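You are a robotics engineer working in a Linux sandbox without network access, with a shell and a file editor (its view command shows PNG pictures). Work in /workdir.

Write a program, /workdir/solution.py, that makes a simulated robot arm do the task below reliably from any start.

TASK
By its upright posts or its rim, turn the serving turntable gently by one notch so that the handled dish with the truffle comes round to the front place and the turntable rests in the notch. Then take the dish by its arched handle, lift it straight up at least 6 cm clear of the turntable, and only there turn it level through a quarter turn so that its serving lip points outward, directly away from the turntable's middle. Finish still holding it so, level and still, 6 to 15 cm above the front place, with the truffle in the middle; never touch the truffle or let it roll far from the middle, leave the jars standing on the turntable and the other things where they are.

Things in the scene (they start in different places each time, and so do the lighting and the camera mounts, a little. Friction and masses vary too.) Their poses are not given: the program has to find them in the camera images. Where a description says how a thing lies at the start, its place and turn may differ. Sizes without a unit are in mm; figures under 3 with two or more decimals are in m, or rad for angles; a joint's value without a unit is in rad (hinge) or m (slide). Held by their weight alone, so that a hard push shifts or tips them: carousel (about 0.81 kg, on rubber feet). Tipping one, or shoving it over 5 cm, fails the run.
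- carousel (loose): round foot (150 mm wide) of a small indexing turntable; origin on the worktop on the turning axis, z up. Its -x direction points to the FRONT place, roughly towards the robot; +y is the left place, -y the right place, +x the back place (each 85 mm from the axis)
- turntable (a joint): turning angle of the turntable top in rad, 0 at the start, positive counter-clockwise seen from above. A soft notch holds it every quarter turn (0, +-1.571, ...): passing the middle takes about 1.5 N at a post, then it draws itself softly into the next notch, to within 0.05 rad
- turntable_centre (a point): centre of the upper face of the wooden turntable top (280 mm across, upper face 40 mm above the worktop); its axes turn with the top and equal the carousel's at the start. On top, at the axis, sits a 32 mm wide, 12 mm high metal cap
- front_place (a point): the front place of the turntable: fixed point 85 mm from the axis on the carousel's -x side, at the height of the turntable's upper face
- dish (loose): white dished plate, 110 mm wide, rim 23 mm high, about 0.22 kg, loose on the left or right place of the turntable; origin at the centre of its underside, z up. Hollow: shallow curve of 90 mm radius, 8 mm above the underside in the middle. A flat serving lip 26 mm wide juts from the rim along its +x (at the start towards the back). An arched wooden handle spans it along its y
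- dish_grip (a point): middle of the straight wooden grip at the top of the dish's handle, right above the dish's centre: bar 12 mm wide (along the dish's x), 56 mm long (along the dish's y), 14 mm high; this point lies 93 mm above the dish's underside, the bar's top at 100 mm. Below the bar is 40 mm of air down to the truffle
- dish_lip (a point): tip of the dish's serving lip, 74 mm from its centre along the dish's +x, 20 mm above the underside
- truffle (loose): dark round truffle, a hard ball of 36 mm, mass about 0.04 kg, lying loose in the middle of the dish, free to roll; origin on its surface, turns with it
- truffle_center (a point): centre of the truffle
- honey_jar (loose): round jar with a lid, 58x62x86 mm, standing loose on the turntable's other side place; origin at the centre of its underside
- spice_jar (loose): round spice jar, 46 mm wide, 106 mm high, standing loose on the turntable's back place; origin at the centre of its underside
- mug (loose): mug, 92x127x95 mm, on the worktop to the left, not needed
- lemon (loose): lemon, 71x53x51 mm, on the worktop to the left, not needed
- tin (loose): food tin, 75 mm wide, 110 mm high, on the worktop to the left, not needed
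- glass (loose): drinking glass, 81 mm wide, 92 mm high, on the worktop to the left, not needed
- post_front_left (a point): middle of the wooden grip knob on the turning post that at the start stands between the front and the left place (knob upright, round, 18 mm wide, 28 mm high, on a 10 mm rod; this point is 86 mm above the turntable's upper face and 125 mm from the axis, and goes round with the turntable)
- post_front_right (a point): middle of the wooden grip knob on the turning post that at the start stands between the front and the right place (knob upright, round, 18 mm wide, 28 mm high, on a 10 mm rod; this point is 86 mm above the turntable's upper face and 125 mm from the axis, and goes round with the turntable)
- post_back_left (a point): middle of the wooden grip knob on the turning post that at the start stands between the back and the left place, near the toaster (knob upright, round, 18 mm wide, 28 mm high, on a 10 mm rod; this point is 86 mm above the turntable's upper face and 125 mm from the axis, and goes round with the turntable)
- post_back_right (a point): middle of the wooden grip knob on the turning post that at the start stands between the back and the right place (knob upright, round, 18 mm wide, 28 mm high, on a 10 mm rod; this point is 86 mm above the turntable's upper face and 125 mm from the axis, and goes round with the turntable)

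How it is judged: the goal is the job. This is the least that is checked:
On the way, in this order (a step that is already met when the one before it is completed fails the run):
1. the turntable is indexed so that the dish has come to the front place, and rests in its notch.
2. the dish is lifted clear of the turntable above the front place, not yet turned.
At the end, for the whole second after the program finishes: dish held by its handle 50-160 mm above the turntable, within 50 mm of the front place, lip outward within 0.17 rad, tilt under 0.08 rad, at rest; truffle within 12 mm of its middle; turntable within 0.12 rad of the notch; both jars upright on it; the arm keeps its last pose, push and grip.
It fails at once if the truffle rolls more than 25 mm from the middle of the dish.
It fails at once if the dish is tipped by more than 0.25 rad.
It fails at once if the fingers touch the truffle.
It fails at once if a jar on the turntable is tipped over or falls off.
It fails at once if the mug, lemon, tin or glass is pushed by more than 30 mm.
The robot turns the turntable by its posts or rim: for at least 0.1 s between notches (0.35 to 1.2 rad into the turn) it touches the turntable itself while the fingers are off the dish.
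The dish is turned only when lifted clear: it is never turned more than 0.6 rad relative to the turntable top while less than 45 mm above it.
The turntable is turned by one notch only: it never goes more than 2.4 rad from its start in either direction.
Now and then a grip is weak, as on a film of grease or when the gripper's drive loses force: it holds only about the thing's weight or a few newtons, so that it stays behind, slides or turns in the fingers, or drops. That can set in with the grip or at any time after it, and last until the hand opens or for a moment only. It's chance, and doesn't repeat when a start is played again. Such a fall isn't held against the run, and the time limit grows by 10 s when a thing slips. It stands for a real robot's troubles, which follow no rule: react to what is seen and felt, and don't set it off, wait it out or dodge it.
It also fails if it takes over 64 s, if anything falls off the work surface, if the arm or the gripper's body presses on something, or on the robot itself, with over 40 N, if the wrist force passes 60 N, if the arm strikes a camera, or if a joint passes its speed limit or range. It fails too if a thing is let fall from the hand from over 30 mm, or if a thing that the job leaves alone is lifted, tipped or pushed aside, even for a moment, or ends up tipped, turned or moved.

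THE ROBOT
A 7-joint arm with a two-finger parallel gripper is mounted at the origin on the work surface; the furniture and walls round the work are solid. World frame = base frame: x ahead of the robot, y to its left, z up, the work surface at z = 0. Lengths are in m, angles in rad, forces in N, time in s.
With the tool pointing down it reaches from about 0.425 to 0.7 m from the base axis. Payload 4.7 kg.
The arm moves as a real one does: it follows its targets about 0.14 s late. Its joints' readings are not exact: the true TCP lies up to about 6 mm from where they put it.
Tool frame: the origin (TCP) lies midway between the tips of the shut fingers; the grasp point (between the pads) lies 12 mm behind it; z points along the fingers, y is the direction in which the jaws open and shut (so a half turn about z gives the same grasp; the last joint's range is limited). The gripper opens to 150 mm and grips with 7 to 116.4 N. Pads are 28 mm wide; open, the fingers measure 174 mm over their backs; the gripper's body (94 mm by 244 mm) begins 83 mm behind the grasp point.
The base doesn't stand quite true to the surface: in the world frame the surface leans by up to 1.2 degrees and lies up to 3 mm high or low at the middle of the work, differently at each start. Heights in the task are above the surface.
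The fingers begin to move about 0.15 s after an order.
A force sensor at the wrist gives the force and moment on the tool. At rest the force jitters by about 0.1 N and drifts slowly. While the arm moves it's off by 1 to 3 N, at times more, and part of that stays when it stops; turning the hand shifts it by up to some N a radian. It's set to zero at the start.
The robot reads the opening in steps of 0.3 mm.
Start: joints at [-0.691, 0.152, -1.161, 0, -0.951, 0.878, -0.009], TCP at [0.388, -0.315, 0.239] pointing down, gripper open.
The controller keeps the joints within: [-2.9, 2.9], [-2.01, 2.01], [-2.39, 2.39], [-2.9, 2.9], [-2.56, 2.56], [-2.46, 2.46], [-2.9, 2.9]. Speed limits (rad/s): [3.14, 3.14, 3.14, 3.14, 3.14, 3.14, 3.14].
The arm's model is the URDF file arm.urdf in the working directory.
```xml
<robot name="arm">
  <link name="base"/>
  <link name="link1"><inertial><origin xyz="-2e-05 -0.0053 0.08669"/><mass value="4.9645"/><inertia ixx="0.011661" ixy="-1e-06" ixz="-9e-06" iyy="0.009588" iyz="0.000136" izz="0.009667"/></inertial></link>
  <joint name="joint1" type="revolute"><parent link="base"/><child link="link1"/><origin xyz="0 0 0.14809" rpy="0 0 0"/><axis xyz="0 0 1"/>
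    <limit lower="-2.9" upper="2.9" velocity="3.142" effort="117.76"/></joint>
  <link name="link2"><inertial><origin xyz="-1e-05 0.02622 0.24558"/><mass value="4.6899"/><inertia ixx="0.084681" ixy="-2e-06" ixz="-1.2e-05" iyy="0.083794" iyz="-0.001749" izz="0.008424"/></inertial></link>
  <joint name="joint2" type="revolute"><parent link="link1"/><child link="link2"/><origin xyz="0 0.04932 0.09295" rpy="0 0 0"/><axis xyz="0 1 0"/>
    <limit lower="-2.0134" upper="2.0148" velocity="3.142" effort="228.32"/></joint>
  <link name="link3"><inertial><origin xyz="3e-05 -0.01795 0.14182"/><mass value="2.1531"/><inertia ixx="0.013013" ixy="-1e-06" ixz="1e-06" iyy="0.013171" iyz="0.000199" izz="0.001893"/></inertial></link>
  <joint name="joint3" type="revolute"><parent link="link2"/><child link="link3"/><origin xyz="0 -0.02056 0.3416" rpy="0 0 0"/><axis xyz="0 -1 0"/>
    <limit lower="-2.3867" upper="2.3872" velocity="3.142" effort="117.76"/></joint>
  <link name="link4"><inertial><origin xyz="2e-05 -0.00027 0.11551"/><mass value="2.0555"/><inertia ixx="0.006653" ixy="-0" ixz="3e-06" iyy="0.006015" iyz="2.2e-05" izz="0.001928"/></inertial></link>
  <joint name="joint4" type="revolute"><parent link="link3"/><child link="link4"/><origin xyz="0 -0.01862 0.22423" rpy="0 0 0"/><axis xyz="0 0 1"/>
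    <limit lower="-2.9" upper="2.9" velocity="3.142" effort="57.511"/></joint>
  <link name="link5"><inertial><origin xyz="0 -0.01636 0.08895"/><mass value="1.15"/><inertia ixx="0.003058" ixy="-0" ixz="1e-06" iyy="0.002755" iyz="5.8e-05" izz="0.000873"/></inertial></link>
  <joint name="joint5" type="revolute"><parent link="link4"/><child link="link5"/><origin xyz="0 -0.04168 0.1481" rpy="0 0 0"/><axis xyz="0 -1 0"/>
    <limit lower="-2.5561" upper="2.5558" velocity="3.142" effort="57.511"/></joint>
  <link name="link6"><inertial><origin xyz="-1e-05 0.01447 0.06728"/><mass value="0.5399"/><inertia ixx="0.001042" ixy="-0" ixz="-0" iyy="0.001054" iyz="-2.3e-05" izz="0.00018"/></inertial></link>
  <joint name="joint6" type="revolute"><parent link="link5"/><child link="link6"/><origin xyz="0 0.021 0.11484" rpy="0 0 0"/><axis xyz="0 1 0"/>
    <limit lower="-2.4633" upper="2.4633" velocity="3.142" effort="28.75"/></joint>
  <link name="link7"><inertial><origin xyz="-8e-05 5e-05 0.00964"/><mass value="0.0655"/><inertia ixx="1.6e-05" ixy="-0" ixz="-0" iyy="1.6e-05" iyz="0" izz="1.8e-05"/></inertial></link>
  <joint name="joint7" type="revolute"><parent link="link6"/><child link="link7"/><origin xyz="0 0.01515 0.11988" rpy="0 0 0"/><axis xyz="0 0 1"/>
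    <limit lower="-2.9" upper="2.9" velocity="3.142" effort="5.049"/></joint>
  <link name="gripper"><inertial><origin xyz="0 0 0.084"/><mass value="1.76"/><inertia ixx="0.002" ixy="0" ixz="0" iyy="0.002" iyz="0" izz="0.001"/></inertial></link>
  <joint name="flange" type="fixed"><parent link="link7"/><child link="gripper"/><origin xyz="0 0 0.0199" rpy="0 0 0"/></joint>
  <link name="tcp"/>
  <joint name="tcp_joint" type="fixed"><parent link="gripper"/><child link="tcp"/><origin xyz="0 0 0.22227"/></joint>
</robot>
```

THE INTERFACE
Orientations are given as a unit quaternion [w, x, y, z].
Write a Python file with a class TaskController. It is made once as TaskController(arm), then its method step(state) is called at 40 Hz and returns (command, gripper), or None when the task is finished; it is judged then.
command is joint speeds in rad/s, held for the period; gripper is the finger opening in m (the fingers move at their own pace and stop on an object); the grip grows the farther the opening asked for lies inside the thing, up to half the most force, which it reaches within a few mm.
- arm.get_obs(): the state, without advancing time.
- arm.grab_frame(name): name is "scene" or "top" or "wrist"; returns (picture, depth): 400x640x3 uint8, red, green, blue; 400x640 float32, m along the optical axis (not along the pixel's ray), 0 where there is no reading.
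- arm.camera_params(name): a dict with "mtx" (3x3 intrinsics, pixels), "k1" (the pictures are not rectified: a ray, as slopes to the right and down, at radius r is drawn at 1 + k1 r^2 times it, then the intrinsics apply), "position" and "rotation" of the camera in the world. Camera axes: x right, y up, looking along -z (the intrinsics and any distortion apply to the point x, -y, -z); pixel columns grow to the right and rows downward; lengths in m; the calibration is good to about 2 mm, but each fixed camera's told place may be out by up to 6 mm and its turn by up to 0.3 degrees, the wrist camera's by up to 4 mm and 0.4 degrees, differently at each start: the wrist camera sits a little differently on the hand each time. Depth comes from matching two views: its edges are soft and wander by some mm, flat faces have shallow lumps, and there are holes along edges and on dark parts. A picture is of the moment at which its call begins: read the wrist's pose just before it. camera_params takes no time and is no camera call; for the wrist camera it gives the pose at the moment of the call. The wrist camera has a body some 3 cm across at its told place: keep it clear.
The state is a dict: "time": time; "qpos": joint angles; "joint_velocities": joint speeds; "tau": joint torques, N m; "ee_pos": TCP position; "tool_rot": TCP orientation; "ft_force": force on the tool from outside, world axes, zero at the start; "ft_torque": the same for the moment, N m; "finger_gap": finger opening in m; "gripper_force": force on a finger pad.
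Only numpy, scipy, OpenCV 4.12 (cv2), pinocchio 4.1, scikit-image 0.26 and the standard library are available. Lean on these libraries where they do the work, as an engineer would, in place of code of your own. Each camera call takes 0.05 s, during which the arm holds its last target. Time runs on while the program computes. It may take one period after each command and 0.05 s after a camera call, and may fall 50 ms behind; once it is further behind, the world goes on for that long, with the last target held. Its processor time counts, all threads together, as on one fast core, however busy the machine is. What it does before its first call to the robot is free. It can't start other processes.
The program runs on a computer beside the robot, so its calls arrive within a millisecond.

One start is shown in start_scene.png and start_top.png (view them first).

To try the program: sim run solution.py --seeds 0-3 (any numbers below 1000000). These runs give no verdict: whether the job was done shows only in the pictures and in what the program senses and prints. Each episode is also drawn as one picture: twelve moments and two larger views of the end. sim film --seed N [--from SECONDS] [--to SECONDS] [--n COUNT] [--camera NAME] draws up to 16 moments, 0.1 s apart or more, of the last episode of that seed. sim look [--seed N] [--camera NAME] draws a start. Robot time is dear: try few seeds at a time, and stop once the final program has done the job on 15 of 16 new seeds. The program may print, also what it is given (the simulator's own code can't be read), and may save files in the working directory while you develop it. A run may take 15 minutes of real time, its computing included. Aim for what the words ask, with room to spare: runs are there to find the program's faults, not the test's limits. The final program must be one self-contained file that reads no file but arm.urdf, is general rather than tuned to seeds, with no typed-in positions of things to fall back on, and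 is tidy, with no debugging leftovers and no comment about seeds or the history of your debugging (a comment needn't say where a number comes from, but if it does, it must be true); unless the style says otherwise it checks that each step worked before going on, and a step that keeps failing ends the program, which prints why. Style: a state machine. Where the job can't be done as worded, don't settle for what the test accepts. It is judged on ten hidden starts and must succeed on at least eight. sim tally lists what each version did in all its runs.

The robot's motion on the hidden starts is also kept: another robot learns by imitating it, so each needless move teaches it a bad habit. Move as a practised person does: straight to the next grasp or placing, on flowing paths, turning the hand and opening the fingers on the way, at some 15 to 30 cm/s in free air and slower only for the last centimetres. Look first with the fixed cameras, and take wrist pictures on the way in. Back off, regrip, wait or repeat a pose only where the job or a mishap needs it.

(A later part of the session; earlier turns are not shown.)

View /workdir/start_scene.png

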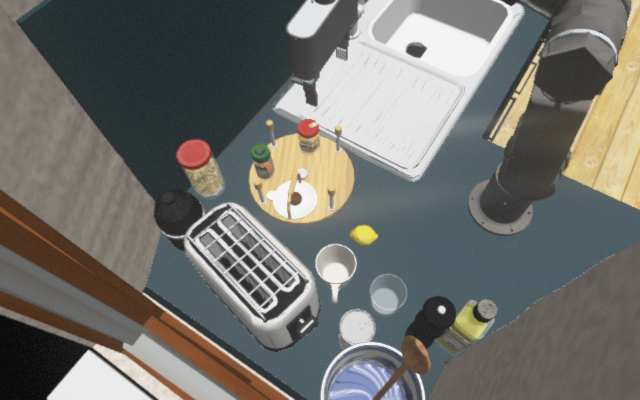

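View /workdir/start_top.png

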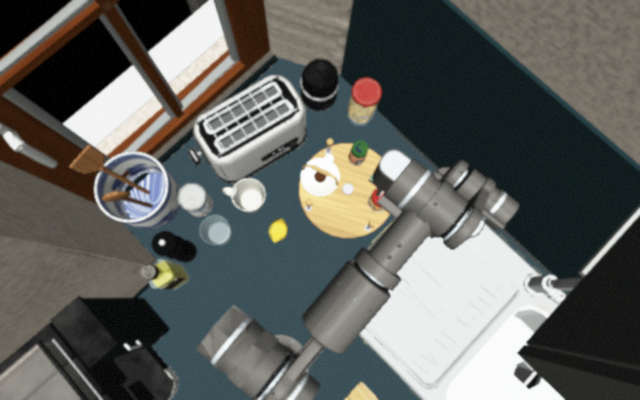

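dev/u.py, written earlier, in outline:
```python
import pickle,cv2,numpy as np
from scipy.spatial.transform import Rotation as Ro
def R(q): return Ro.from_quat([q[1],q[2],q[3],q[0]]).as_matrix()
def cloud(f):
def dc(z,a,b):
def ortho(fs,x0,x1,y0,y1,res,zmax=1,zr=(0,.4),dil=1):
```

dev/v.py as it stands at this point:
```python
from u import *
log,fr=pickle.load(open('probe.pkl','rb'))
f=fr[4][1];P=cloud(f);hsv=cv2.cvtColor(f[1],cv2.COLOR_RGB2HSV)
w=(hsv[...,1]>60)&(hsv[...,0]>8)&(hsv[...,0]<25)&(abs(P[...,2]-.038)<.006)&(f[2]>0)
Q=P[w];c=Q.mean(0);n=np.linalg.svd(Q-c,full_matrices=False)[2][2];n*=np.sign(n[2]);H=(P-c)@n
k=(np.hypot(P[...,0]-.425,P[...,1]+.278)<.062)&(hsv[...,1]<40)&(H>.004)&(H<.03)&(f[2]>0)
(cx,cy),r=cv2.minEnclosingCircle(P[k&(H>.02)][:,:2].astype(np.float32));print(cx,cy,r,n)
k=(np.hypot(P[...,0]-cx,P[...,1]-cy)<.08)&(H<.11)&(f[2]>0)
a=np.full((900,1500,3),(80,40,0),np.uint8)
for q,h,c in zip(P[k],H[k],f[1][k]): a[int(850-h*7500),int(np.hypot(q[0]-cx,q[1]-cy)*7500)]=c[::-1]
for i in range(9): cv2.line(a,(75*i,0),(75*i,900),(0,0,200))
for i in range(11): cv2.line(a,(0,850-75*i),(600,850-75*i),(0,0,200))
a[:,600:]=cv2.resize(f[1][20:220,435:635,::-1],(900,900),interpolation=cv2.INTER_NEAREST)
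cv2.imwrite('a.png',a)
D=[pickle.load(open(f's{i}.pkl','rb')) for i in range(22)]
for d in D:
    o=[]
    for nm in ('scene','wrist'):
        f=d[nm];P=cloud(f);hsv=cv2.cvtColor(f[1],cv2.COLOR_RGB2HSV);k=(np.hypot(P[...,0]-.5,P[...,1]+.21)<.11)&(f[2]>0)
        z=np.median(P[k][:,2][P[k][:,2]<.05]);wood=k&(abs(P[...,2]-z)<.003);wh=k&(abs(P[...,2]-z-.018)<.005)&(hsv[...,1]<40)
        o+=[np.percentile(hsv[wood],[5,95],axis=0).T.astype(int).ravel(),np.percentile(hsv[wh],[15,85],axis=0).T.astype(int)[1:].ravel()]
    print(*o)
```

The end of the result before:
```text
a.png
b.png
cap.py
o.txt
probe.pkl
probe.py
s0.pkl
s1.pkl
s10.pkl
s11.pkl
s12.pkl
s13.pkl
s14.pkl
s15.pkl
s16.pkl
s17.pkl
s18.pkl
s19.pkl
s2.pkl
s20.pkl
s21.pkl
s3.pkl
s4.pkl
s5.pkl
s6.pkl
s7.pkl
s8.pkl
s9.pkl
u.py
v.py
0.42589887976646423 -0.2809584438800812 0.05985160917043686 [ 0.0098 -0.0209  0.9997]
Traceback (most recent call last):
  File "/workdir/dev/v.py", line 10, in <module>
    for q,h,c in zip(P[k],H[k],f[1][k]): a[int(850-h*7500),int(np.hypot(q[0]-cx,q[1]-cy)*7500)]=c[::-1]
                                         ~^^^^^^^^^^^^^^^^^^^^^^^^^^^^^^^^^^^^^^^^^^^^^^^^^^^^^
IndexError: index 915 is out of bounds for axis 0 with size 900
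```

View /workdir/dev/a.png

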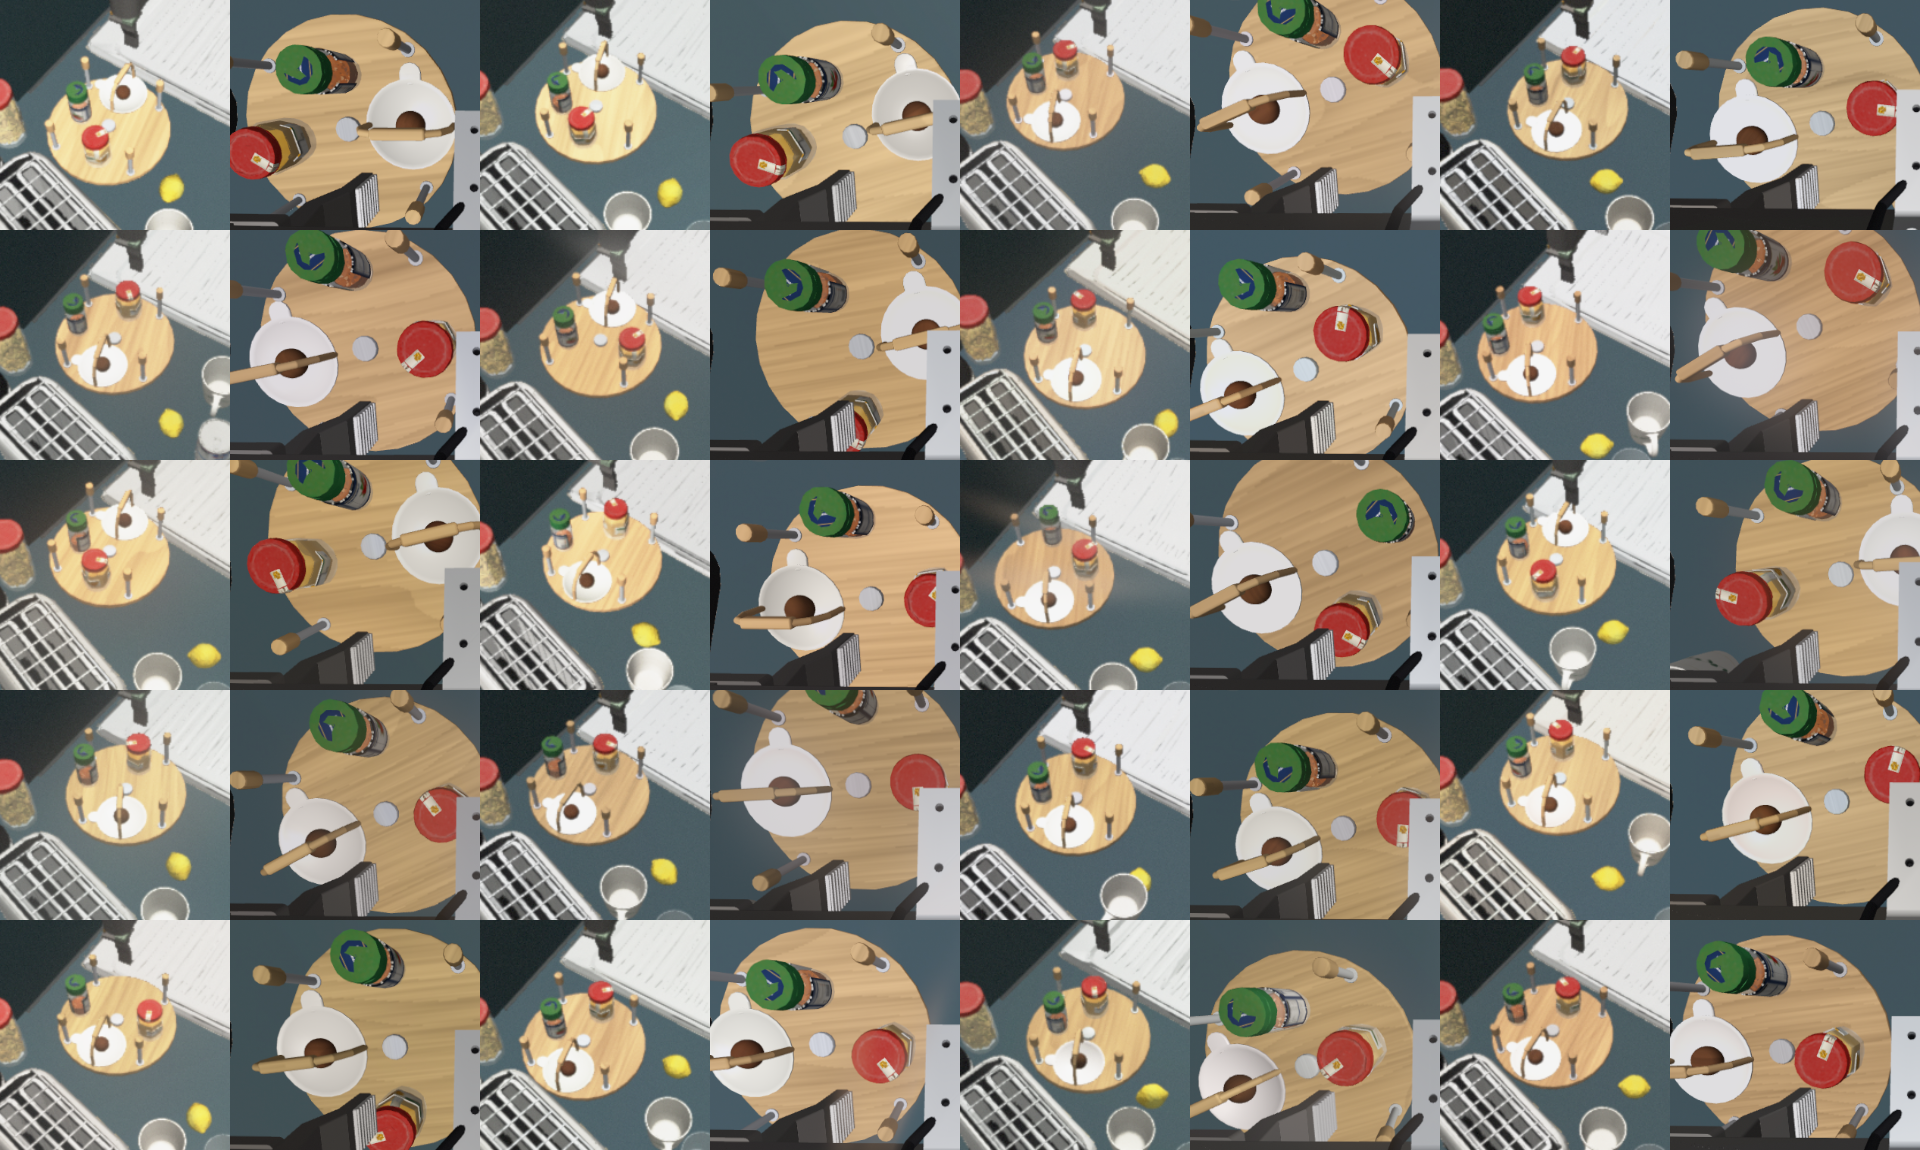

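```bash
cd /workdir/dev; python - <<'E'
s=open('v.py').read()
s=s.replace("k=(np.hypot(P[...,0]-cx,P[...,1]-cy)<.08)&(H<.11)","""from scipy.optimize import least_squares
P=P-H[...,None]*n
kk=k&(np.hypot(P[...,0]-cx,P[...,1]-cy)<.043);B=np.c_[P[kk][:,:2],H[kk]]
s=least_squares(lambda c:np.linalg.norm(B-c,axis=1)-.09,[cx,cy,.1],loss='cauchy',f_scale=.001);cx,cy=s.x[:2];print(s.x,s.fun.std())
k=(np.hypot(P[...,0]-cx,P[...,1]-cy)<.08)&(H>-.005)&(H<.11)""")
open('v.py','w').write(s)
E
python v.py
```

View /workdir/dev/a.png

```text
0.42589887976646423 -0.2809584438800812 0.05985160917043686 [ 0.0098 -0.0209  0.9997]
[ 0.4223 -0.2761  0.0977] 0.0022084871438644753
[ 17  20  79  93 230 243] [  4  10 236 243] [ 15  16  95 100 176 198] [  5   7 181 207]
[ 21  24  90 103 235 245] [  7  14 239 245] [ 19  19 100 110 183 207] [ 19  22 193 213]
[ 20  24  74  96 235 246] [  1  10 229 247] [ 17  18  96 103 190 214] [  8  10 200 225]
[ 21  25  67  90 235 246] [  5  16 220 241] [ 18  19  90  97 197 224] [ 11  14 199 221]
[ 16  18  92 100 215 232] [  1   4 239 245] [ 17  17  94  99 190 210] [  1   4 229 231]
[ 17  20  86  97 206 231] [  0   1 241 246] [ 18  19  85  91 181 204] [  4   7 227 231]
[ 17  20  88 101 220 240] [  1   6 232 246] [ 16  16  96 102 181 206] [  5   7 212 222]
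[ 17  20  98 106 225 237] [  1  11 224 246] [ 17  18 106 110 181 198] [  2   4 216 216]
[ 17  21  76  91 226 242] [  1   5 244 246] [ 17  17  83  89 196 218] [  3  11 220 230]
[ 15  18  94 108 218 238] [  0   2 244 246] [ 15  16  92 105 177 201] [  3   5 218 220]
[ 18  22  89 104 231 244] [  3   8 240 246] [ 17  18 109 116 178 201] [ 12  15 206 215]
[ 18  22  82 100 236 245] [  1  15 222 247] [ 16  17  96 102 202 222] [  9  15 189 227]
[ 15  17  85 104 209 226] [  0   2 244 246] [ 16  17 101 106 169 187] [  2   3 221 221]
[ 18  21  93 106 223 240] [  1  11 130 245] [ 17  18 101 108 185 202] [  2   5 214 219]
[ 19  22  81  95 225 240] [  2   6 242 246] [ 17  18 100 106 172 190] [ 11  14 195 214]
[ 17  18  93 101 200 223] [  0   3 238 245] [ 17  17  91 100 165 183] [  4   7 212 213]
[ 17  20  82 105 210 234] [  1   4 244 246] [ 18  19 103 109 167 188] [  4  13 206 215]
[ 17  20  87  98 220 236] [  2  12 243 246] [ 18  18  91  96 181 199] [  8  22 216 223]
[ 18  22  82 101 218 239] [  2   7 244 247] [ 19  19 105 110 169 190] [ 13  15 200 212]
[ 16  20  89 104 214 238] [  3  11 216 245] [ 16  17  86  98 187 215] [  7   9 214 224]
[ 17  20  98 106 212 230] [  5  13 215 239] [ 18  18 101 106 172 190] [ 10  13 172 199]
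[ 15  17 101 110 210 228] [  1   5 242 245] [ 16  17  99 104 175 197] [  2   9 182 224]
```

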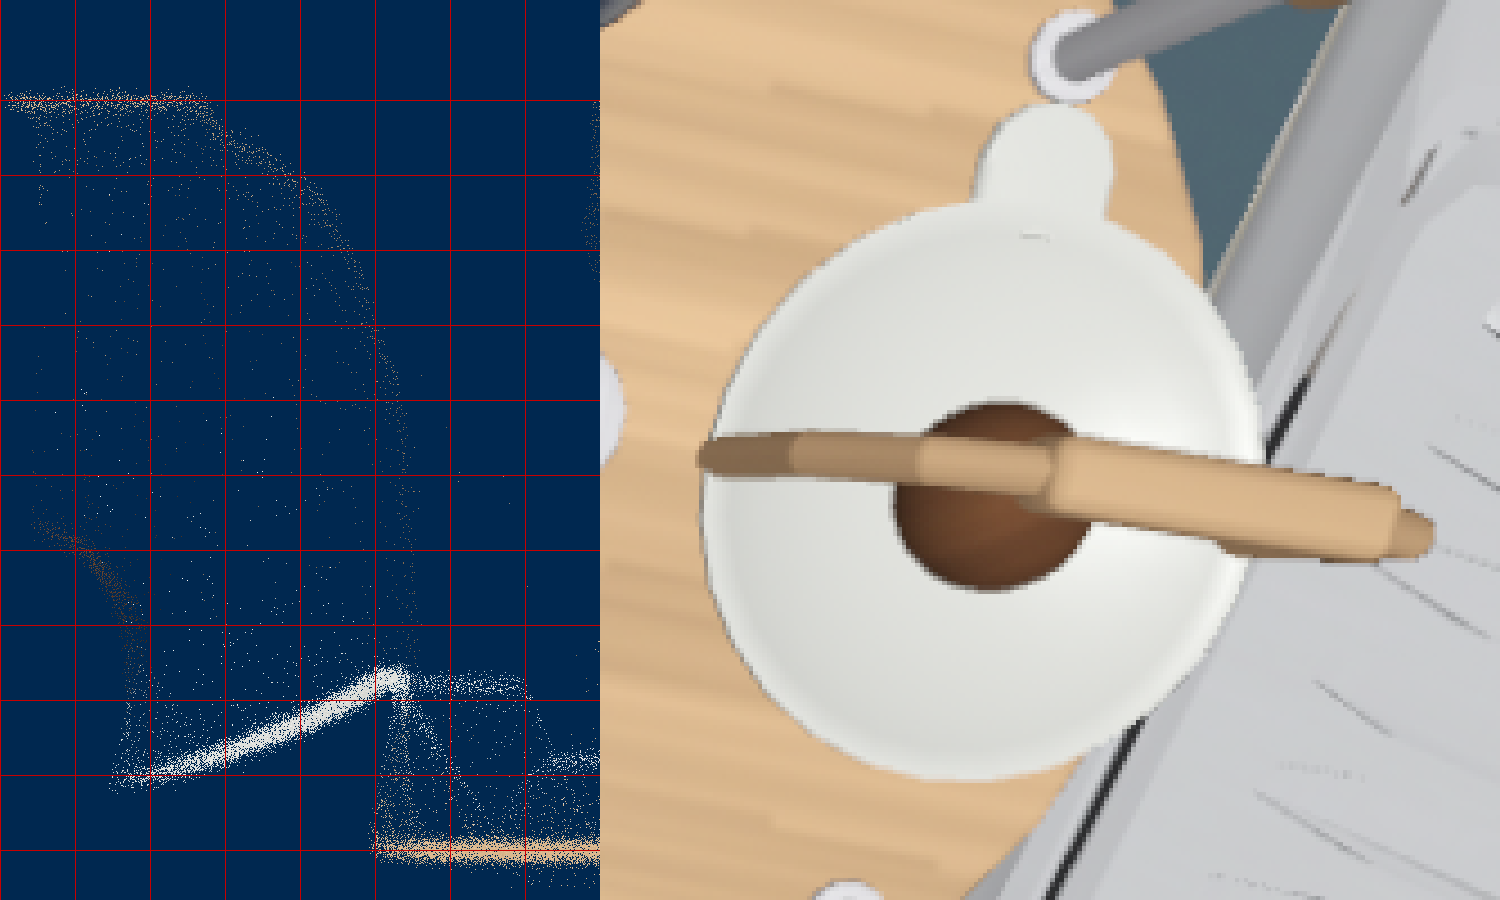

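```bash
cd /workdir; cat > solution.py <<'E'
"""Index a serving turntable by one notch, then lift its dish and turn the lip outward.

The controller is a state machine:

    SURVEY -> REACH_POST -> INDEX -> CHECK_INDEX -> REACH_HANDLE -> GRIP
           -> LIFT -> TURN -> HOLD -> DONE

A grip that gives way leads through SET_DOWN (dish still in the fingers) and
RELOCATE back to REACH_HANDLE. A step that keeps failing leads to FAILED.

After the survey everything is expressed in the carousel's frame: origin at the
centre of the turntable's upper face, z up, -x towards the front place.
"""
from collections import Counter, namedtuple
from enum import Enum, auto

import cv2
import numpy as np
import pinocchio as pin
from scipy.optimize import least_squares
from scipy.spatial.transform import Rotation

QUARTER = np.pi / 2

# The robot.
DT = 1 / 40
LAG = 0.15
START_JOINTS = np.array([-0.691, 0.152, -1.161, 0.0, -0.951, 0.878, -0.009])
MAX_JOINT_SPEED = 2.0
TOOL_DOWN = np.diag([-1.0, 1.0, -1.0])
PAD_WIDTH = 0.028

# The things.
TOP_RADIUS = 0.140
TOP_HEIGHT = 0.040
PLACE_RADIUS = 0.085
FRONT_PLACE = np.array([-PLACE_RADIUS, 0.0])
POST_RADIUS = 0.125
POST_ANGLES = QUARTER / 2 + QUARTER * np.arange(4)
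KNOB_WIDTH = 0.018
KNOB_HEIGHT = 0.086
DISH_RADIUS = 0.055
RIM_HEIGHT = 0.023
HOLLOW_RADIUS = 0.090
HOLLOW_HEIGHT = 0.098       # centre of the hollow's sphere above the dish's underside
LIP_REACH = 0.074
BAR_WIDTH = 0.012
BAR_HEIGHT = 0.093
TRUFFLE_HEIGHT = 0.026

# The way the job is done. Heights are those of the fingertips.
TRAVEL_Z = 0.125
CLEAR_Z = 0.112             # just above the knobs, the handle and the jars
POST_Z = KNOB_HEIGHT - 0.003
HANDLE_Z = BAR_HEIGHT - 0.015
LIFT = 0.100
OPEN_GAP = 0.044
GUIDE_GAP = KNOB_WIDTH + 0.002   # loose, so that the hand cannot drag the carousel
GRIP_GAP = 0.004
GUIDE_YAW_SHARE = 0.65      # the hand turns by this share of the turntable's turn
LIP_CLEARANCE = 0.008
MAX_PUSH = 9.0
MAX_TRIES = 4

# What counts as done.
NOTCH_TOLERANCE = 0.07
SLIDE_TOLERANCE = 0.005
TILT_TOLERANCE = 0.05
TRUFFLE_TOLERANCE = 0.012


def wrap(angle, period=2 * np.pi):
    return (angle + period / 2) % period - period / 2


def heading(angle):
    return np.stack([np.cos(angle), np.sin(angle)], axis=-1)


def bearing(xy):
    return np.arctan2(xy[..., 1], xy[..., 0])


def plan_distance(points, xy=(0.0, 0.0)):
    return np.hypot(points[..., 0] - xy[0], points[..., 1] - xy[1])


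def placement(position, quaternion):
    return pin.SE3(Rotation.from_quat(np.roll(quaternion, -1)).as_matrix(),
                   np.asarray(position, float))


def robust_fit(residual, guess, scale):
    return least_squares(residual, np.asarray(guess, float), loss="cauchy",
                         f_scale=scale, x_scale=0.01, max_nfev=25)


# ---------------------------------------------------------------- perception

class NotSeen(Exception):
    """A picture does not show what was looked for."""


Dish = namedtuple("Dish", "xy yaw")     # a standing dish; its lip points along yaw


class View:
    """One picture as coloured 3-D points."""

    def __init__(self, picture, depth, rays, camera):
        self.eye = camera.translation.astype(np.float32)
        self.rays = cv2.transform(rays, camera.rotation)
        self.points = self.eye + self.rays * depth[..., None]
        self.valid = depth > 0
        hsv = cv2.cvtColor(picture, cv2.COLOR_RGB2HSV)
        self.wood = cv2.inRange(hsv, (10, 50, 70), (30, 170, 255)) > 0
        self.white = cv2.inRange(hsv, (0, 0, 120), (180, 40, 255)) > 0
        self.brown = cv2.inRange(hsv, (0, 50, 20), (13, 255, 170)) > 0

    def cloud(self, mask, low, high):
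        """The points of a pixel mask that lie between two heights."""
        z = self.points[..., 2]
        return self.points[mask & self.valid & (z > low) & (z < high)].astype(float)

    def on_plane(self, mask, point, normal=(0.0, 0.0, 1.0)):
        """Where the rays of a pixel mask meet a plane; sharper than depth at edges."""
        rays = self.rays[mask]
        return self.eye + rays * (np.dot(point - self.eye, normal) / (rays @ normal))[:, None]


def pixel_rays(params, shape):
    """For each pixel, the point at unit depth in the camera's axes."""
    rows, cols = np.indices(shape, dtype=np.float32)
    slopes = cv2.undistortPoints(np.dstack([cols, rows]).reshape(-1, 1, 2),
                                 np.asarray(params["mtx"]), np.array([params["k1"], 0, 0, 0]))
    right, down = slopes.reshape(*shape, 2).transpose(2, 0, 1)
    return np.dstack([right, -down, -np.ones_like(right)])


def mount_error(view, tool, gap):
    """How far the wrist camera sees the open pads from where they are, in tool axes."""
    points = (view.points[view.valid] - tool.translation) @ tool.rotation
    points = points[(abs(points[:, 2] + 0.016) < 0.008) & (abs(points[:, 0]) < 0.025)]
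    errors = []
    for face in (gap / 2, -gap / 2):
        finger = points[abs(points[:, 1] - face) < 0.012]
        pad = finger[abs(finger[:, 0]) < PAD_WIDTH / 4]
        if len(pad) < 30:
            raise NotSeen("the wrist camera does not show the finger pads")
        errors.append([np.percentile(finger[:, 0], 10) + PAD_WIDTH / 2,
                       np.median(pad[:, 1]) - face, 0.0])
    return np.mean(errors, axis=0)


def densest_disc(points, radius, cell=0.005):
    """Centre of the disc that covers most of the area that the points occupy in plan."""
    corner = points[:, :2].min(axis=0) - radius
    cells = ((points[:, :2] - corner) / cell).astype(int)
    size = 2 * round(radius / cell) + 1
    grid = np.zeros(cells.max(axis=0) + size, np.float32)
    grid[cells[:, 0], cells[:, 1]] = 1
    disc = cv2.getStructuringElement(cv2.MORPH_ELLIPSE, (size, size)).astype(np.float32)
    cover = cv2.filter2D(grid, -1, disc, borderType=cv2.BORDER_CONSTANT)
    return corner + cell * (np.array(np.unravel_index(cover.argmax(), cover.shape)) + 0.5)


def find_top(view, near=None):
    """Centre and normal of the turntable's upper face, from a view in world axes."""
    wood = view.cloud(view.wood, TOP_HEIGHT - 0.02, TOP_HEIGHT + 0.02)
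    if len(wood) < 500:
        raise NotSeen("no wooden turntable top in sight")
    xy = densest_disc(wood, TOP_RADIUS) if near is None else near[:2]
    face = wood[plan_distance(wood, xy) < TOP_RADIUS - 0.015]
    face = face[::1 + len(face) // 4000]
    for band in (0.006, 0.003, 0.002):
        if len(face) < 200:
            raise NotSeen("too little of the turntable top in sight")
        middle = face.mean(axis=0)
        normal = np.linalg.svd(face - middle, full_matrices=False)[2][2]
        face = face[abs((face - middle) @ normal) < band]
    normal *= np.sign(normal[2])

    below = view.valid & (view.points[..., 2] < middle[2] - 0.018)
    outline = cv2.morphologyEx(np.uint8(view.wood), cv2.MORPH_GRADIENT, np.ones((3, 3)))
    rim = view.on_plane((outline & cv2.dilate(np.uint8(below), np.ones((7, 7)))) > 0,
                        middle, normal)
    for band in (0.025, 0.006):
        rim = rim[abs(plan_distance(rim, xy) - TOP_RADIUS) < band]
        if len(rim) < 100:
            raise NotSeen("too little of the turntable's rim in sight")
        xy = robust_fit(lambda c: plan_distance(rim, c) - TOP_RADIUS, xy, band / 4).x
    return np.r_[xy, middle[2] - (xy - middle[:2]) @ normal[:2] / normal[2]], normal


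def level_frame(centre, normal, yaw):
    left = np.cross(normal, np.r_[heading(yaw), 0.0])
    left /= np.linalg.norm(left)
    return pin.SE3(np.column_stack([np.cross(left, normal), left, normal]), centre)


def spot_dish(view):
    """Roughly where the white dish stands on the turntable."""
    white = view.cloud(view.white, 0.005, RIM_HEIGHT + 0.01)
    white = white[plan_distance(white) < TOP_RADIUS + 0.04]
    if len(white) < 150:
        raise NotSeen("no dish in sight on the turntable")
    return densest_disc(white, DISH_RADIUS)


def post_offsets(view, turned):
    """By what angle each knob stands off POST_ANGLES + turned; NaN for hidden ones."""
    wood = view.cloud(view.wood, KNOB_HEIGHT - 0.016, KNOB_HEIGHT + 0.022)
    angles = bearing(wood[abs(plan_distance(wood) - POST_RADIUS) < 0.018])
    offsets = np.full(len(POST_ANGLES), np.nan)
    for i, expected in enumerate(POST_ANGLES + turned):
        off = wrap(angles - expected)
        off = off[abs(off) < 0.35]
        if len(off) >= 15:
            offsets[i] = np.median(off)
    if np.isfinite(offsets).sum() < 2:
        raise NotSeen("fewer than two turning posts in sight")
    return offsets


def fit_hollow(view, base):
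    """Fit the hollow of a dish whose underside is near base.

    Returns the centre of its sphere, which lies in the handle's bar, and the
    points on it."""
    white = view.cloud(view.white, base[2] - 0.012, base[2] + RIM_HEIGHT + 0.012)
    white = white[(plan_distance(white, base) < DISH_RADIUS + 0.02) & (white[:, 2] > 0.005)]
    centre = base + [0.0, 0.0, HOLLOW_HEIGHT]
    for scale in (0.003, 0.001):
        inner = white[plan_distance(white, centre) < DISH_RADIUS - 0.007]
        if len(inner) < 150:
            raise NotSeen("the dish is not where it should be")
        inner = inner[::1 + len(inner) // 1200]
        fit = robust_fit(lambda c: np.linalg.norm(inner - c, axis=1) - HOLLOW_RADIUS,
                         centre, scale)
        centre = fit.x
    if np.median(abs(fit.fun)) > 0.002:
        raise NotSeen("what is in sight is not the hollow of the dish")
    return centre, white[abs(np.linalg.norm(white - centre, axis=1) - HOLLOW_RADIUS) < 0.002]


def rim_slope(centre, hollow, direction):
    """Slope of the dish's rim along a level direction, from the hollow's top edge."""
    points = hollow - centre
    sectors = np.floor(bearing(points) / 0.1)
    rim = []
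    for sector in np.unique(sectors):
        part = points[sectors == sector]
        if len(part) >= 25:
            rim.append(part[np.argsort(part[:, 2])[-12:]].mean(axis=0))
    if len(rim) < 8:
        raise NotSeen("too little of the dish's rim in sight")
    rim = np.array(rim)
    along = rim[:, :2] @ direction
    return robust_fit(lambda p: p[0] + p[1] * along - rim[:, 2],
                      [np.median(rim[:, 2]), 0.0], 0.001).x[1]


def find_dish(view):
    """Pose of the dish standing on the turntable, from a wrist picture."""
    centre, _ = fit_hollow(view, np.r_[spot_dish(view), 0.0])
    if abs(centre[2] - HOLLOW_HEIGHT) > 0.007:
        raise NotSeen("the dish does not stand flat on the turntable")
    arch = view.cloud(view.wood, BAR_HEIGHT - 0.006, BAR_HEIGHT + 0.014)
    arch = arch[plan_distance(arch, centre) < 0.05, :2]
    if len(arch) < 300:
        raise NotSeen("the dish's handle is not in sight")
    line = cv2.fitLine(np.float32(arch), cv2.DIST_L2, 0, 1e-4, 1e-3).ravel().astype(float)
    along, on_bar = line[:2], line[2:]
    if np.ptp(arch @ along) < 0.045:
        raise NotSeen("too little of the dish's handle in sight")
    xy = on_bar + along * ((centre[:2] - on_bar) @ along)

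    flat = view.cloud(view.white, RIM_HEIGHT - 0.006, RIM_HEIGHT + 0.004)
    sides = wrap(bearing(along) + np.array([QUARTER, -QUARTER]))
    lips = xy + (DISH_RADIUS + LIP_REACH) / 2 * heading(sides)
    votes = [np.sum(plan_distance(flat, lip) < 0.007) for lip in lips]
    if max(votes) < 20:
        raise NotSeen("the dish's lip is not in sight")
    return Dish(xy, sides[np.argmax(votes)])


def truffle_offset(view, base):
    """Distance of the truffle from the middle of a dish whose underside is at base."""
    centre = base + [0.0, 0.0, TRUFFLE_HEIGHT]
    solid = cv2.morphologyEx(np.uint8(view.brown), cv2.MORPH_OPEN, np.ones((3, 3))) > 0
    spots = view.on_plane(solid, centre)
    spots = spots[plan_distance(spots, centre) < DISH_RADIUS - 0.01]
    if len(spots) < 20:
        raise NotSeen("the truffle is not in sight in the dish")
    middle, _ = cv2.minEnclosingCircle(np.float32(spots[:, :2]))
    return plan_distance(centre, middle)


# -------------------------------------------------------------------- motion

def ease(u):
    """Minimum-jerk progress at the share u of a stroke's time."""
    u = np.clip(u, 0.0, 1.0)
    return u ** 3 * (10 - 15 * u + 6 * u * u)


def time_share(progress):
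    """The inverse of ease."""
    u = np.linspace(0, 1, 101)
    return np.interp(progress, ease(u), u)


def shift(xy=(0.0, 0.0), z=0.0, yaw=0.0, lean=(0.0, 0.0)):
    return np.r_[xy, z, yaw, lean]


class Hand:
    """Moves the hand by overlapping minimum-jerk strokes.

    A pose is x, y, z, yaw and two lean angles in the given frame; with all
    angles zero the tool points down and its jaws open along y."""

    def __init__(self):
        self.model = pin.buildModelFromUrdf("arm.urdf")
        self.data = self.model.createData()
        self.tcp = self.model.getFrameId("tcp")
        self.joints = START_JOINTS.copy()   # the arm's target; its readings include play
        self.strokes = []
        self.clock = 0.0
        self.use_frame(pin.SE3.Identity())

    def use_frame(self, frame):
        self.frame = frame
        self.origin = self.pose_at(self.joints)

    def tool_at(self, joints):
        pin.framesForwardKinematics(self.model, self.data, np.asarray(joints, float))
        return self.data.oMf[self.tcp].copy()

    def pose_at(self, joints):
        tool = self.frame.actInv(self.tool_at(joints))
        angles = Rotation.from_matrix(tool.rotation @ TOOL_DOWN).as_euler("ZYX")
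        return np.r_[tool.translation, angles]

    def pose_when(self, time):
        return self.origin + sum(path(ease((time - start) / duration))
                                 for path, start, duration in self.strokes)

    @property
    def goal(self):
        return self.pose_when(np.inf)

    @property
    def time_left(self):
        """Time until the last stroke ends; negative once it has."""
        return max((start + duration for _, start, duration in self.strokes),
                   default=-np.inf) - self.clock

    def follow(self, path, duration, delay=0.0):
        """Add a stroke; path maps the progress from 0 to 1 to a change of pose."""
        self.strokes.append((path, self.clock + delay, duration))

    def move(self, change, duration, delay=0.0):
        self.follow(lambda progress: progress * change, duration, delay)

    def halt(self):
        self.origin = self.pose_when(self.clock)
        self.strokes = []

    def reach(self, xy, z, yaw):
        """Go up, across and down in one sweep, crossing only above CLEAR_Z."""
        start = self.goal
        rise = max(TRAVEL_Z - start[2], 0.0)
        drop = start[2] + rise - z
        turn = yaw - start[3]
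        t_rise = 0.35 + 5 * rise
        t_across = max(0.5 + 3.5 * plan_distance(start, xy), 0.4 + 0.8 * abs(turn))
        t_drop = 0.55 + 6 * abs(drop)
        leave = t_rise * time_share((CLEAR_Z - start[2]) / rise) if rise else 0.0
        set_off = max(leave - t_across * time_share(0.03), 0.0)
        above = set_off + t_across * time_share(0.985)
        enter = t_drop * time_share(1 - (CLEAR_Z - z) / drop) if z < CLEAR_Z else t_drop
        self.move(shift(z=rise), t_rise)
        self.move(shift(xy - start[:2], yaw=turn, lean=-start[4:]), t_across, set_off)
        self.move(shift(z=-drop), t_drop, max(above - enter, 0.0))

    def advance(self):
        """Joint speeds for the next period."""
        self.clock += DT
        pose = self.pose_when(self.clock)
        turn = Rotation.from_euler("ZYX", pose[3:]).as_matrix() @ TOOL_DOWN
        target = self.frame * pin.SE3(turn, pose[:3])
        joints = self.joints.copy()
        for _ in range(2):
            tool = self.tool_at(joints)
            error = np.r_[target.translation - tool.translation,
                          pin.log3(target.rotation @ tool.rotation.T)]
            jacobian = pin.computeFrameJacobian(self.model, self.data, joints, self.tcp,
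                                                pin.LOCAL_WORLD_ALIGNED)
            joints += np.linalg.lstsq(jacobian, error, rcond=1e-3)[0]
        joints = np.clip(joints, self.model.lowerPositionLimit + 0.05,
                         self.model.upperPositionLimit - 0.05)
        speeds = (joints - self.joints) / DT
        speeds /= max(1.0, abs(speeds).max() / MAX_JOINT_SPEED)
        self.joints += speeds * DT
        return speeds


# ------------------------------------------------------------- state machine

class State(Enum):
    SURVEY = auto()
    REACH_POST = auto()
    INDEX = auto()
    CHECK_INDEX = auto()
    REACH_HANDLE = auto()
    GRIP = auto()
    LIFT = auto()
    TURN = auto()
    HOLD = auto()
    SET_DOWN = auto()
    RELOCATE = auto()
    DONE = auto()
    FAILED = auto()


class TaskController:
    """Each state is a generator that yields once a period and returns the next state."""

    def __init__(self, arm):
        self.arm = arm
        self.hand = Hand()
        self.handlers = {
            State.SURVEY: self.survey, State.REACH_POST: self.reach_post,
            State.INDEX: self.index, State.CHECK_INDEX: self.check_index,
            State.REACH_HANDLE: self.reach_handle, State.GRIP: self.grip,
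            State.LIFT: self.lift, State.TURN: self.turn, State.HOLD: self.hold,
            State.SET_DOWN: self.set_down, State.RELOCATE: self.relocate,
        }
        self.state = State.SURVEY
        self.running = self.survey()
        self.setbacks = Counter()
        self.obs = None
        self.force = np.zeros(3)        # smoothed wrist force
        self.gap = 0.15                 # finger opening asked for
        self.rays = {}
        self.frames = {}                # the carousel's frame as each camera sees it
        self.mount_error = np.zeros(3)
        self.posts_in_notch = None      # post_offsets in the scene picture at the start
        self.notch = None               # turntable angle that brings the dish to the front
        self.turned = 0.0               # turntable angle last measured
        self.dish = None

    def step(self, state):
        self.obs = state
        self.force += 0.25 * (state["ft_force"] - self.force)
        while self.state not in (State.DONE, State.FAILED):
            try:
                next(self.running)
                return self.hand.advance(), self.gap
            except StopIteration as finished:
                self.state = finished.value
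                if self.state in self.handlers:
                    self.running = self.handlers[self.state]()
        return None

    # Helpers.

    def say(self, text):
        print(f"{self.obs['time']:5.2f} s {self.state.name}: {text}")

    def fail(self, why):
        self.say(f"giving up: {why}")
        return State.FAILED

    def retry(self, why, state):
        """Go on with the given state, unless the present one keeps failing."""
        self.hand.halt()
        self.setbacks[self.state] += 1
        if self.setbacks[self.state] >= MAX_TRIES:
            return self.fail(why)
        self.say(f"{why}; next {state.name}")
        return state

    def pause(self, seconds):
        for _ in range(round(seconds / DT)):
            yield

    def travel(self, watch=lambda: None, linger=0.0):
        """Run the strokes until linger after their end; stop at the trouble watch names."""
        while self.hand.time_left > -linger:
            trouble = watch()
            if trouble:
                return trouble
            yield
        return None

    def bump_watch(self):
        free = self.force.copy()
        return lambda: ("the hand met resistance"
                        if np.linalg.norm(self.force - free) > MAX_PUSH else None)

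    def grip_trouble(self):
        """What the fingers feel to be wrong with the grip, if anything."""
        if not self.bar_in_fingers():
            return "the handle is not between the fingers"
        if self.obs["gripper_force"] < 10.0:
            return "the grip is weak"
        return None

    def bar_in_fingers(self):
        return abs(self.obs["finger_gap"] - BAR_WIDTH) < 0.004

    def snap(self, name):
        """Take a picture: colours, depth, rays and the camera's pose in the world."""
        self.obs = self.arm.get_obs()
        params = self.arm.camera_params(name)
        picture, depth = self.arm.grab_frame(name)
        camera = placement(params["position"], params["rotation"])
        if name not in self.rays:
            self.rays[name] = pixel_rays(params, depth.shape)
        return picture, depth, self.rays[name], camera

    def look(self, name):
        """Take a picture as a view in the carousel's frame."""
        *images, camera = self.snap(name)
        if name == "wrist":
            camera.translation -= self.hand.tool_at(self.obs["qpos"]).rotation @ self.mount_error
        return View(*images, self.frames[name].actInv(camera))

    def notch_error(self):
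        """How far the turntable stands from the nearest notch, by its posts."""
        errors = post_offsets(self.look("scene"), 0.0) - self.posts_in_notch
        return np.nanmedian(errors)

    def post_pose(self, turned):
        """Hand pose at the post that leads the dish to the front, at a turntable angle."""
        from_front = turned - self.notch / 2
        return shift(-POST_RADIUS * heading(from_front), POST_Z, GUIDE_YAW_SHARE * from_front)

    def hang(self):
        """By how much the held dish has slid down in the fingers and swung between them."""
        view = self.look("wrist")
        pose = self.hand.pose_at(self.obs["qpos"])
        base = pose[:3] - [0.0, 0.0, HANDLE_Z]
        centre, hollow = fit_hollow(view, base)
        return base[2] + HOLLOW_HEIGHT - centre[2], rim_slope(centre, hollow, heading(pose[3]))

    def hang_trouble(self):
        """What the wrist camera shows to be wrong with the grip, if anything."""
        try:
            slide, tilt = self.hang()
        except NotSeen as why:
            return str(why)
        if abs(slide) > SLIDE_TOLERANCE or abs(tilt) > TILT_TOLERANCE:
            return f"the dish has slid {1000 * slide:.0f} mm and swung {tilt:.2f} rad"
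        return None

    # States.

    def survey(self):
        """Find the carousel with the scene camera and place it exactly with the wrist's."""
        try:
            *images, camera = self.snap("scene")
            wrist = View(*self.snap("wrist"))
            centre, normal = find_top(View(*images, camera))
            away = bearing(centre)
            scene = View(*images, level_frame(centre, normal, away).actInv(camera))
            dish_angle = bearing(spot_dish(scene))
            self.notch = np.copysign(QUARTER, dish_angle)
            offsets = post_offsets(scene, dish_angle - self.notch)
            yaw = away + dish_angle - self.notch + np.nanmean(offsets)
            self.posts_in_notch = np.nan_to_num(offsets - np.nanmean(offsets))
            self.frames["scene"] = level_frame(centre, normal, yaw)

            tool = self.hand.tool_at(self.obs["qpos"])
            self.mount_error = mount_error(wrist, tool, self.obs["finger_gap"])
            centre, normal = find_top(wrist, near=centre)
            centre -= tool.rotation @ self.mount_error
            self.frames["wrist"] = level_frame(centre, normal, yaw)
        except NotSeen as why:
            yield
            return self.retry(why, State.SURVEY)
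        self.hand.use_frame(self.frames["wrist"])
        self.say(f"the dish is on the {'left' if self.notch > 0 else 'right'} place")
        return State.REACH_POST

    def reach_post(self):
        """Bring the fingers down on either side of the knob and close them in on it."""
        pose = self.post_pose(self.turned)
        self.gap = OPEN_GAP
        self.hand.reach(pose[:2], pose[2], pose[3])
        bump = self.bump_watch()
        trouble = yield from self.travel(bump, linger=-0.3)
        if not trouble:
            trouble = yield from self.close_fingers(GUIDE_GAP, 0.35, bump)
        if trouble:
            return self.retry(trouble, State.RELOCATE)
        return State.INDEX

    def close_fingers(self, gap, seconds, watch):
        """Close to the given opening, slowing down towards it."""
        start = self.gap
        for left in np.linspace(1, 0, round(seconds / DT)):
            self.gap = gap + (start - gap) * left ** 2
            trouble = watch()
            if trouble:
                return trouble
            yield
        return None

    def index(self):
        """Guide the knob along its circle into the next notch."""
        begin, sweep = self.turned, self.notch - self.turned
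        start = self.post_pose(begin)
        self.hand.follow(lambda progress: self.post_pose(begin + progress * sweep) - start,
                         0.8 + 1.1 * abs(sweep))
        trouble = yield from self.travel(self.bump_watch())
        if trouble:
            return self.retry(trouble, State.RELOCATE)
        return State.CHECK_INDEX

    def check_index(self):
        """Let go of the knob; see that the turntable rests in the notch, and find the dish."""
        self.gap = OPEN_GAP
        yield from self.pause(LAG + 0.05)
        try:
            error = self.notch_error()
            self.dish = find_dish(self.look("wrist"))
        except NotSeen as why:
            return self.retry(why, State.RELOCATE)
        return self.judge_index(error)

    def judge_index(self, error):
        """Choose the next state from the dish's place and the turntable's notch error."""
        places_off = np.round((bearing(-self.dish.xy) - error) / QUARTER)
        self.turned = self.notch + places_off * QUARTER + error
        if abs(self.turned - self.notch) > NOTCH_TOLERANCE:
            return self.retry(f"the turntable stands at {self.turned:.2f} rad", State.REACH_POST)
        self.say(f"the dish is at the front, the turntable {error:+.3f} rad from its notch")
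        return State.REACH_HANDLE

    def reach_handle(self):
        self.gap = OPEN_GAP
        self.hand.reach(self.dish.xy, HANDLE_Z, wrap(self.dish.yaw - QUARTER, np.pi))
        self.grasp_pose = self.hand.goal
        trouble = yield from self.travel(self.bump_watch(), linger=-0.2)
        if trouble:
            return self.retry(trouble, State.RELOCATE)
        return State.GRIP

    def grip(self):
        """Close softly on the bar, then squeeze."""
        trouble = yield from self.close_fingers(BAR_WIDTH - 0.001, 0.6, self.bump_watch())
        if not trouble:
            self.gap = GRIP_GAP
            yield from self.pause(LAG + 0.1)
            trouble = self.grip_trouble()
        if trouble:
            return self.retry(trouble, State.RELOCATE)
        return State.LIFT

    def lift(self):
        """Lift straight up, but for the few mm that the lip may need to pass the knob."""
        lip = self.dish.xy + LIP_REACH * heading(self.dish.yaw)
        posts = POST_RADIUS * heading(POST_ANGLES + self.turned)
        away = lip - posts[plan_distance(posts, lip).argmin()]
        lacking = max(LIP_CLEARANCE + KNOB_WIDTH / 2 - plan_distance(away), 0.0)
        self.hand.move(shift(z=LIFT), 1.3)
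        self.hand.move(shift(lacking * heading(bearing(away))), 0.7, delay=0.1)
        trouble = (yield from self.travel(self.grip_trouble)) or self.hang_trouble()
        if trouble:
            return self.retry(trouble, State.SET_DOWN)
        return State.TURN

    def turn(self):
        """Turn the dish about its own axis until the lip points outward."""
        angle = wrap(np.pi - self.dish.yaw)
        self.hand.move(shift(FRONT_PLACE - self.hand.goal[:2], yaw=angle), 0.9 + 0.6 * abs(angle))
        trouble = yield from self.travel(self.grip_trouble, linger=LAG)
        if trouble:
            return self.retry(trouble, State.SET_DOWN)
        return State.HOLD

    def hold(self):
        """Come to rest and check the result."""
        trouble = (yield from self.travel(self.grip_trouble, linger=0.5)) or self.hang_trouble()
        if trouble:
            return self.retry(trouble, State.SET_DOWN)
        base = self.hand.pose_at(self.obs["qpos"])[:3] - [0.0, 0.0, HANDLE_Z]
        try:
            offset = truffle_offset(self.look("scene"), base)
        except NotSeen as why:
            return self.retry(why, State.HOLD)
        self.say(f"done: dish {1000 * base[2]:.0f} mm up, truffle {1000 * offset:.0f} mm off centre")
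        return State.DONE

    def set_down(self):
        """Put a badly held dish back the way it came: turn back first, then lower."""
        back = self.grasp_pose - self.hand.goal
        t_turn = 0.4 + 0.7 * abs(back[3]) if abs(back[3]) > 0.05 else 0.0
        t_lower = 0.4 + 7 * abs(back[2])
        self.hand.move(shift(yaw=back[3]), t_turn or t_lower)
        self.hand.move(shift(back[:2], back[2]), t_lower, delay=0.75 * t_turn)
        yield from self.travel(lambda: not self.bar_in_fingers())
        self.hand.halt()
        return State.RELOCATE

    def relocate(self):
        """Let go, step aside so that the wrist camera sees the dish, and take stock."""
        self.gap = OPEN_GAP
        yield from self.pause(LAG)
        self.hand.reach(FRONT_PLACE + [-0.03, -0.085], TRAVEL_Z + 0.02, 0.0)
        yield from self.travel(linger=LAG)
        try:
            error = self.notch_error()
            self.dish = find_dish(self.look("wrist"))
        except NotSeen as why:
            return self.retry(why, State.RELOCATE)
        return self.judge_index(error)
E
cat > dev/off.py <<'E'
import sys,time;sys.path[:0]=['.','dev']
from u import *
import solution as S, pinocchio as pin
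class Arm:
    def __init__(s,d): s.d=d
    def get_obs(s): return s.d['state']
    def camera_params(s,n): return s.d[n][0]
    def grab_frame(s,n): return s.d[n][1:]
for i in range(22):
    d=pickle.load(open(f'dev/s{i}.pkl','rb'));c=S.TaskController(Arm(d));c.say=lambda t:None
    t=time.process_time();c.step(d['state']);t=time.process_time()-t
    F=c.frames['wrist'];G=c.frames['scene'];w=c.look('wrist');sc=c.look('scene')
    K=w.cloud(w.wood,.096,.108);e=[]
    for p in S.POST_RADIUS*S.heading(S.POST_ANGLES):
        k=K[S.plan_distance(K,p)<.02]
        if len(k)>50 and np.ptp(k[:,:2],axis=0).min()>.014: v=k[:,:2].mean(0);e.append((round(1e3*(np.hypot(*v)-.125),1),round(125*S.wrap(S.bearing(v)-S.bearing(p)),1)))
    try: D=S.find_dish(w);D=np.r_[D.xy*1e3,D.yaw].round(2)
    except S.NotSeen as x: D=str(x)
    P=sc.cloud(sc.valid,.15,.3);P=P[P[:,1]>.05];cl=[]
    for yaw in (0,-.3,-.51,-.785):
        Q=(P-[-.0884,.0884,S.POST_Z+.095])@Ro.from_euler('z',yaw).as_matrix()
        cl.append(np.sort(np.linalg.norm(np.maximum(np.c_[abs(Q[:,0])-.047,abs(Q[:,1])-.122,-Q[:,2]],0),axis=1))[5])
    print(i,c.state.name,'%.2fs'%t,F.translation.round(3),'yaw %.2f'%S.bearing(F.rotation[:,0]),'sc-wr',((G.translation-F.translation)*1e3).round(0),'n %.3f'%np.linalg.norm(F.rotation[:,2]-G.rotation[:,2]),c.posts_in_notch.round(2),np.array(e).tolist(),D,(np.array(cl)*1e3).round())
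E
OMP_NUM_THREADS=1 OPENBLAS_NUM_THREADS=1 python dev/off.py
```

```text
0 REACH_POST 0.09s [ 0.473 -0.206  0.039] yaw -0.59 sc-wr [-3.  1.  1.] n 0.017 [-0.02 -0.01  0.03 -0.  ] [[0.7, -3.5], [0.4, -0.9]] [  1.98 -81.89   0.04] [52. 54. 56. 51.]
1 REACH_POST 0.08s [ 0.48  -0.194  0.036] yaw -0.22 sc-wr [ 8.  3. -3.] n 0.015 [-0.02  0.01  0.02 -0.02] [[0.5, -1.5]] [  0.97 -86.28  -0.03] [94. 82. 84. 90.]
2 REACH_POST 0.09s [ 0.503 -0.183  0.035] yaw -0.56 sc-wr [ 4. 11. -2.] n 0.013 [-0.01  0.02 -0.   -0.  ] [[0.9, -0.9]] [  0.08 -83.51  -0.11] [18. 23. 21. 19.]
3 REACH_POST 0.09s [ 0.474 -0.204  0.036] yaw -0.36 sc-wr [7. 1. 2.] n 0.024 [-0.02  0.    0.04 -0.01] [[0.5, -1.5]] [  2.91 -85.73  -0.09] [79. 75. 79. 77.]
4 REACH_POST 0.09s [ 0.519 -0.247  0.035] yaw -0.41 sc-wr [-1.  1. 11.] n 0.029 [-0.02 -0.01  0.04 -0.01] [[-2.2, -1.3]] [-1.16 84.26  0.1 ] [60. 57. 63. 58.]
5 REACH_POST 0.08s [ 0.476 -0.216  0.031] yaw -0.47 sc-wr [ 7.  2. 10.] n 0.011 [-0.01 -0.    0.03 -0.02] [[0.0, -5.3], [-0.1, -2.8]] [ 1.58 86.02 -0.15] [68. 68. 74. 67.]
6 REACH_POST 0.09s [ 0.494 -0.213  0.041] yaw -0.45 sc-wr [10.  6.  4.] n 0.022 [-0.02  0.02  0.03 -0.02] [[-2.0, 0.7], [0.6, -2.1]] [ 5.75 86.06 -0.05] [58. 55. 60. 56.]
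7 REACH_POST 0.08s [ 0.486 -0.229  0.037] yaw -0.51 sc-wr [1. 5. 2.] n 0.018 [-0.02  0.01  0.04 -0.03] [[-0.2, -1.4]] [  4.22 -83.6    0.11] [57. 59. 63. 57.]
8 REACH_POST 0.09s [ 0.495 -0.178  0.036] yaw -0.28 sc-wr [ 5. -2.  3.] n 0.015 [ 0.01 -0.    0.01 -0.01] [[-1.4, 0.3], [0.6, -3.0]] [ 5.59 85.04 -0.04] [64. 56. 56. 62.]
9 REACH_POST 0.09s [ 0.515 -0.236  0.037] yaw -0.28 sc-wr [-1.  9.  1.] n 0.018 [-0.01  0.    0.05 -0.04] [] [ 0.7  86.18  0.1 ] [80. 71. 73. 77.]
10 REACH_POST 0.09s [ 0.518 -0.249  0.034] yaw -0.54 sc-wr [ 1. 11.  9.] n 0.013 [-0.02  0.    0.03 -0.01] [[-0.9, 0.2]] [ -2.84 -83.07   0.08] [46. 48. 51. 45.]
11 REACH_POST 0.09s [ 0.461 -0.221  0.034] yaw -0.60 sc-wr [2. 3. 5.] n 0.024 [-0.01 -0.02  0.02  0.01] [[-0.3, -2.8], [1.0, 0.3]] [ 1.33 87.07 -0.1 ] [68. 72. 74. 67.]
12 REACH_POST 0.09s [ 0.509 -0.228  0.043] yaw -0.29 sc-wr [3. 1. 1.] n 0.013 [ 0.    0.04  0.   -0.04] [] [ 4.4  86.1   0.04] [75. 67. 68. 73.]
13 REACH_POST 0.10s [ 0.47  -0.249  0.037] yaw -0.50 sc-wr [2. 8. 5.] n 0.015 [-0.04  0.    0.04 -0.  ] [[-0.9, -1.5]] [  5.45 -82.17  -0.07] [85. 87. 91. 84.]
14 REACH_POST 0.07s [ 0.481 -0.231  0.038] yaw -0.26 sc-wr [4. 6. 0.] n 0.020 [-0.01 -0.    0.03 -0.02] [[-1.3, -1.7], [0.2, -1.6]] [ 2.61 85.63  0.06] [104.  98. 100. 102.]
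15 REACH_POST 0.07s [ 0.508 -0.243  0.034] yaw -0.58 sc-wr [-1.  1. -3.] n 0.020 [-0.03  0.    0.03 -0.01] [[-2.0, -2.4], [-1.7, -0.9]] [ 1.38 84.04 -0.05] [43. 49. 50. 43.]
16 REACH_POST 0.07s [ 0.465 -0.22   0.043] yaw -0.35 sc-wr [ 5.  8. -5.] n 0.015 [-0.   -0.01  0.04 -0.03] [[-0.0, -3.9], [1.1, -0.2]] [ 4.65 83.45 -0.03] [96. 91. 93. 94.]
17 REACH_POST 0.07s [ 0.476 -0.244  0.037] yaw -0.46 sc-wr [10.  6.  2.] n 0.014 [-0.04  0.    0.03  0.  ] [[0.3, -2.4]] [ 0.1  85.25  0.01] [82. 81. 88. 81.]
18 REACH_POST 0.07s [ 0.469 -0.234  0.04 ] yaw -0.57 sc-wr [ 4.  1. -8.] n 0.011 [-0.01 -0.01  0.02  0.01] [[-0.3, -2.9], [0.1, -0.5]] [ 6.31 86.41  0.01] [71. 76. 78. 71.]
19 REACH_POST 0.07s [ 0.51  -0.183  0.037] yaw -0.57 sc-wr [-0.  5.  7.] n 0.016 [-0.01  0.    0.03 -0.03] [[-3.3, 0.6], [0.6, -1.6]] too little of the dish's handle in sight [16. 17. 17. 17.]
20 REACH_POST 0.07s [ 0.484 -0.175  0.042] yaw -0.39 sc-wr [ 3. -5. -4.] n 0.015 [-0.01  0.02  0.01 -0.02] [] [ 1.44 84.47  0.12] [54. 49. 52. 53.]
21 REACH_POST 0.07s [ 0.501 -0.18   0.038] yaw -0.56 sc-wr [ 3.  5. 10.] n 0.012 [-0.   -0.01  0.03 -0.02] [[0.1, -1.3]] too little of the dish's handle in sight [21. 24. 26. 21.]
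```

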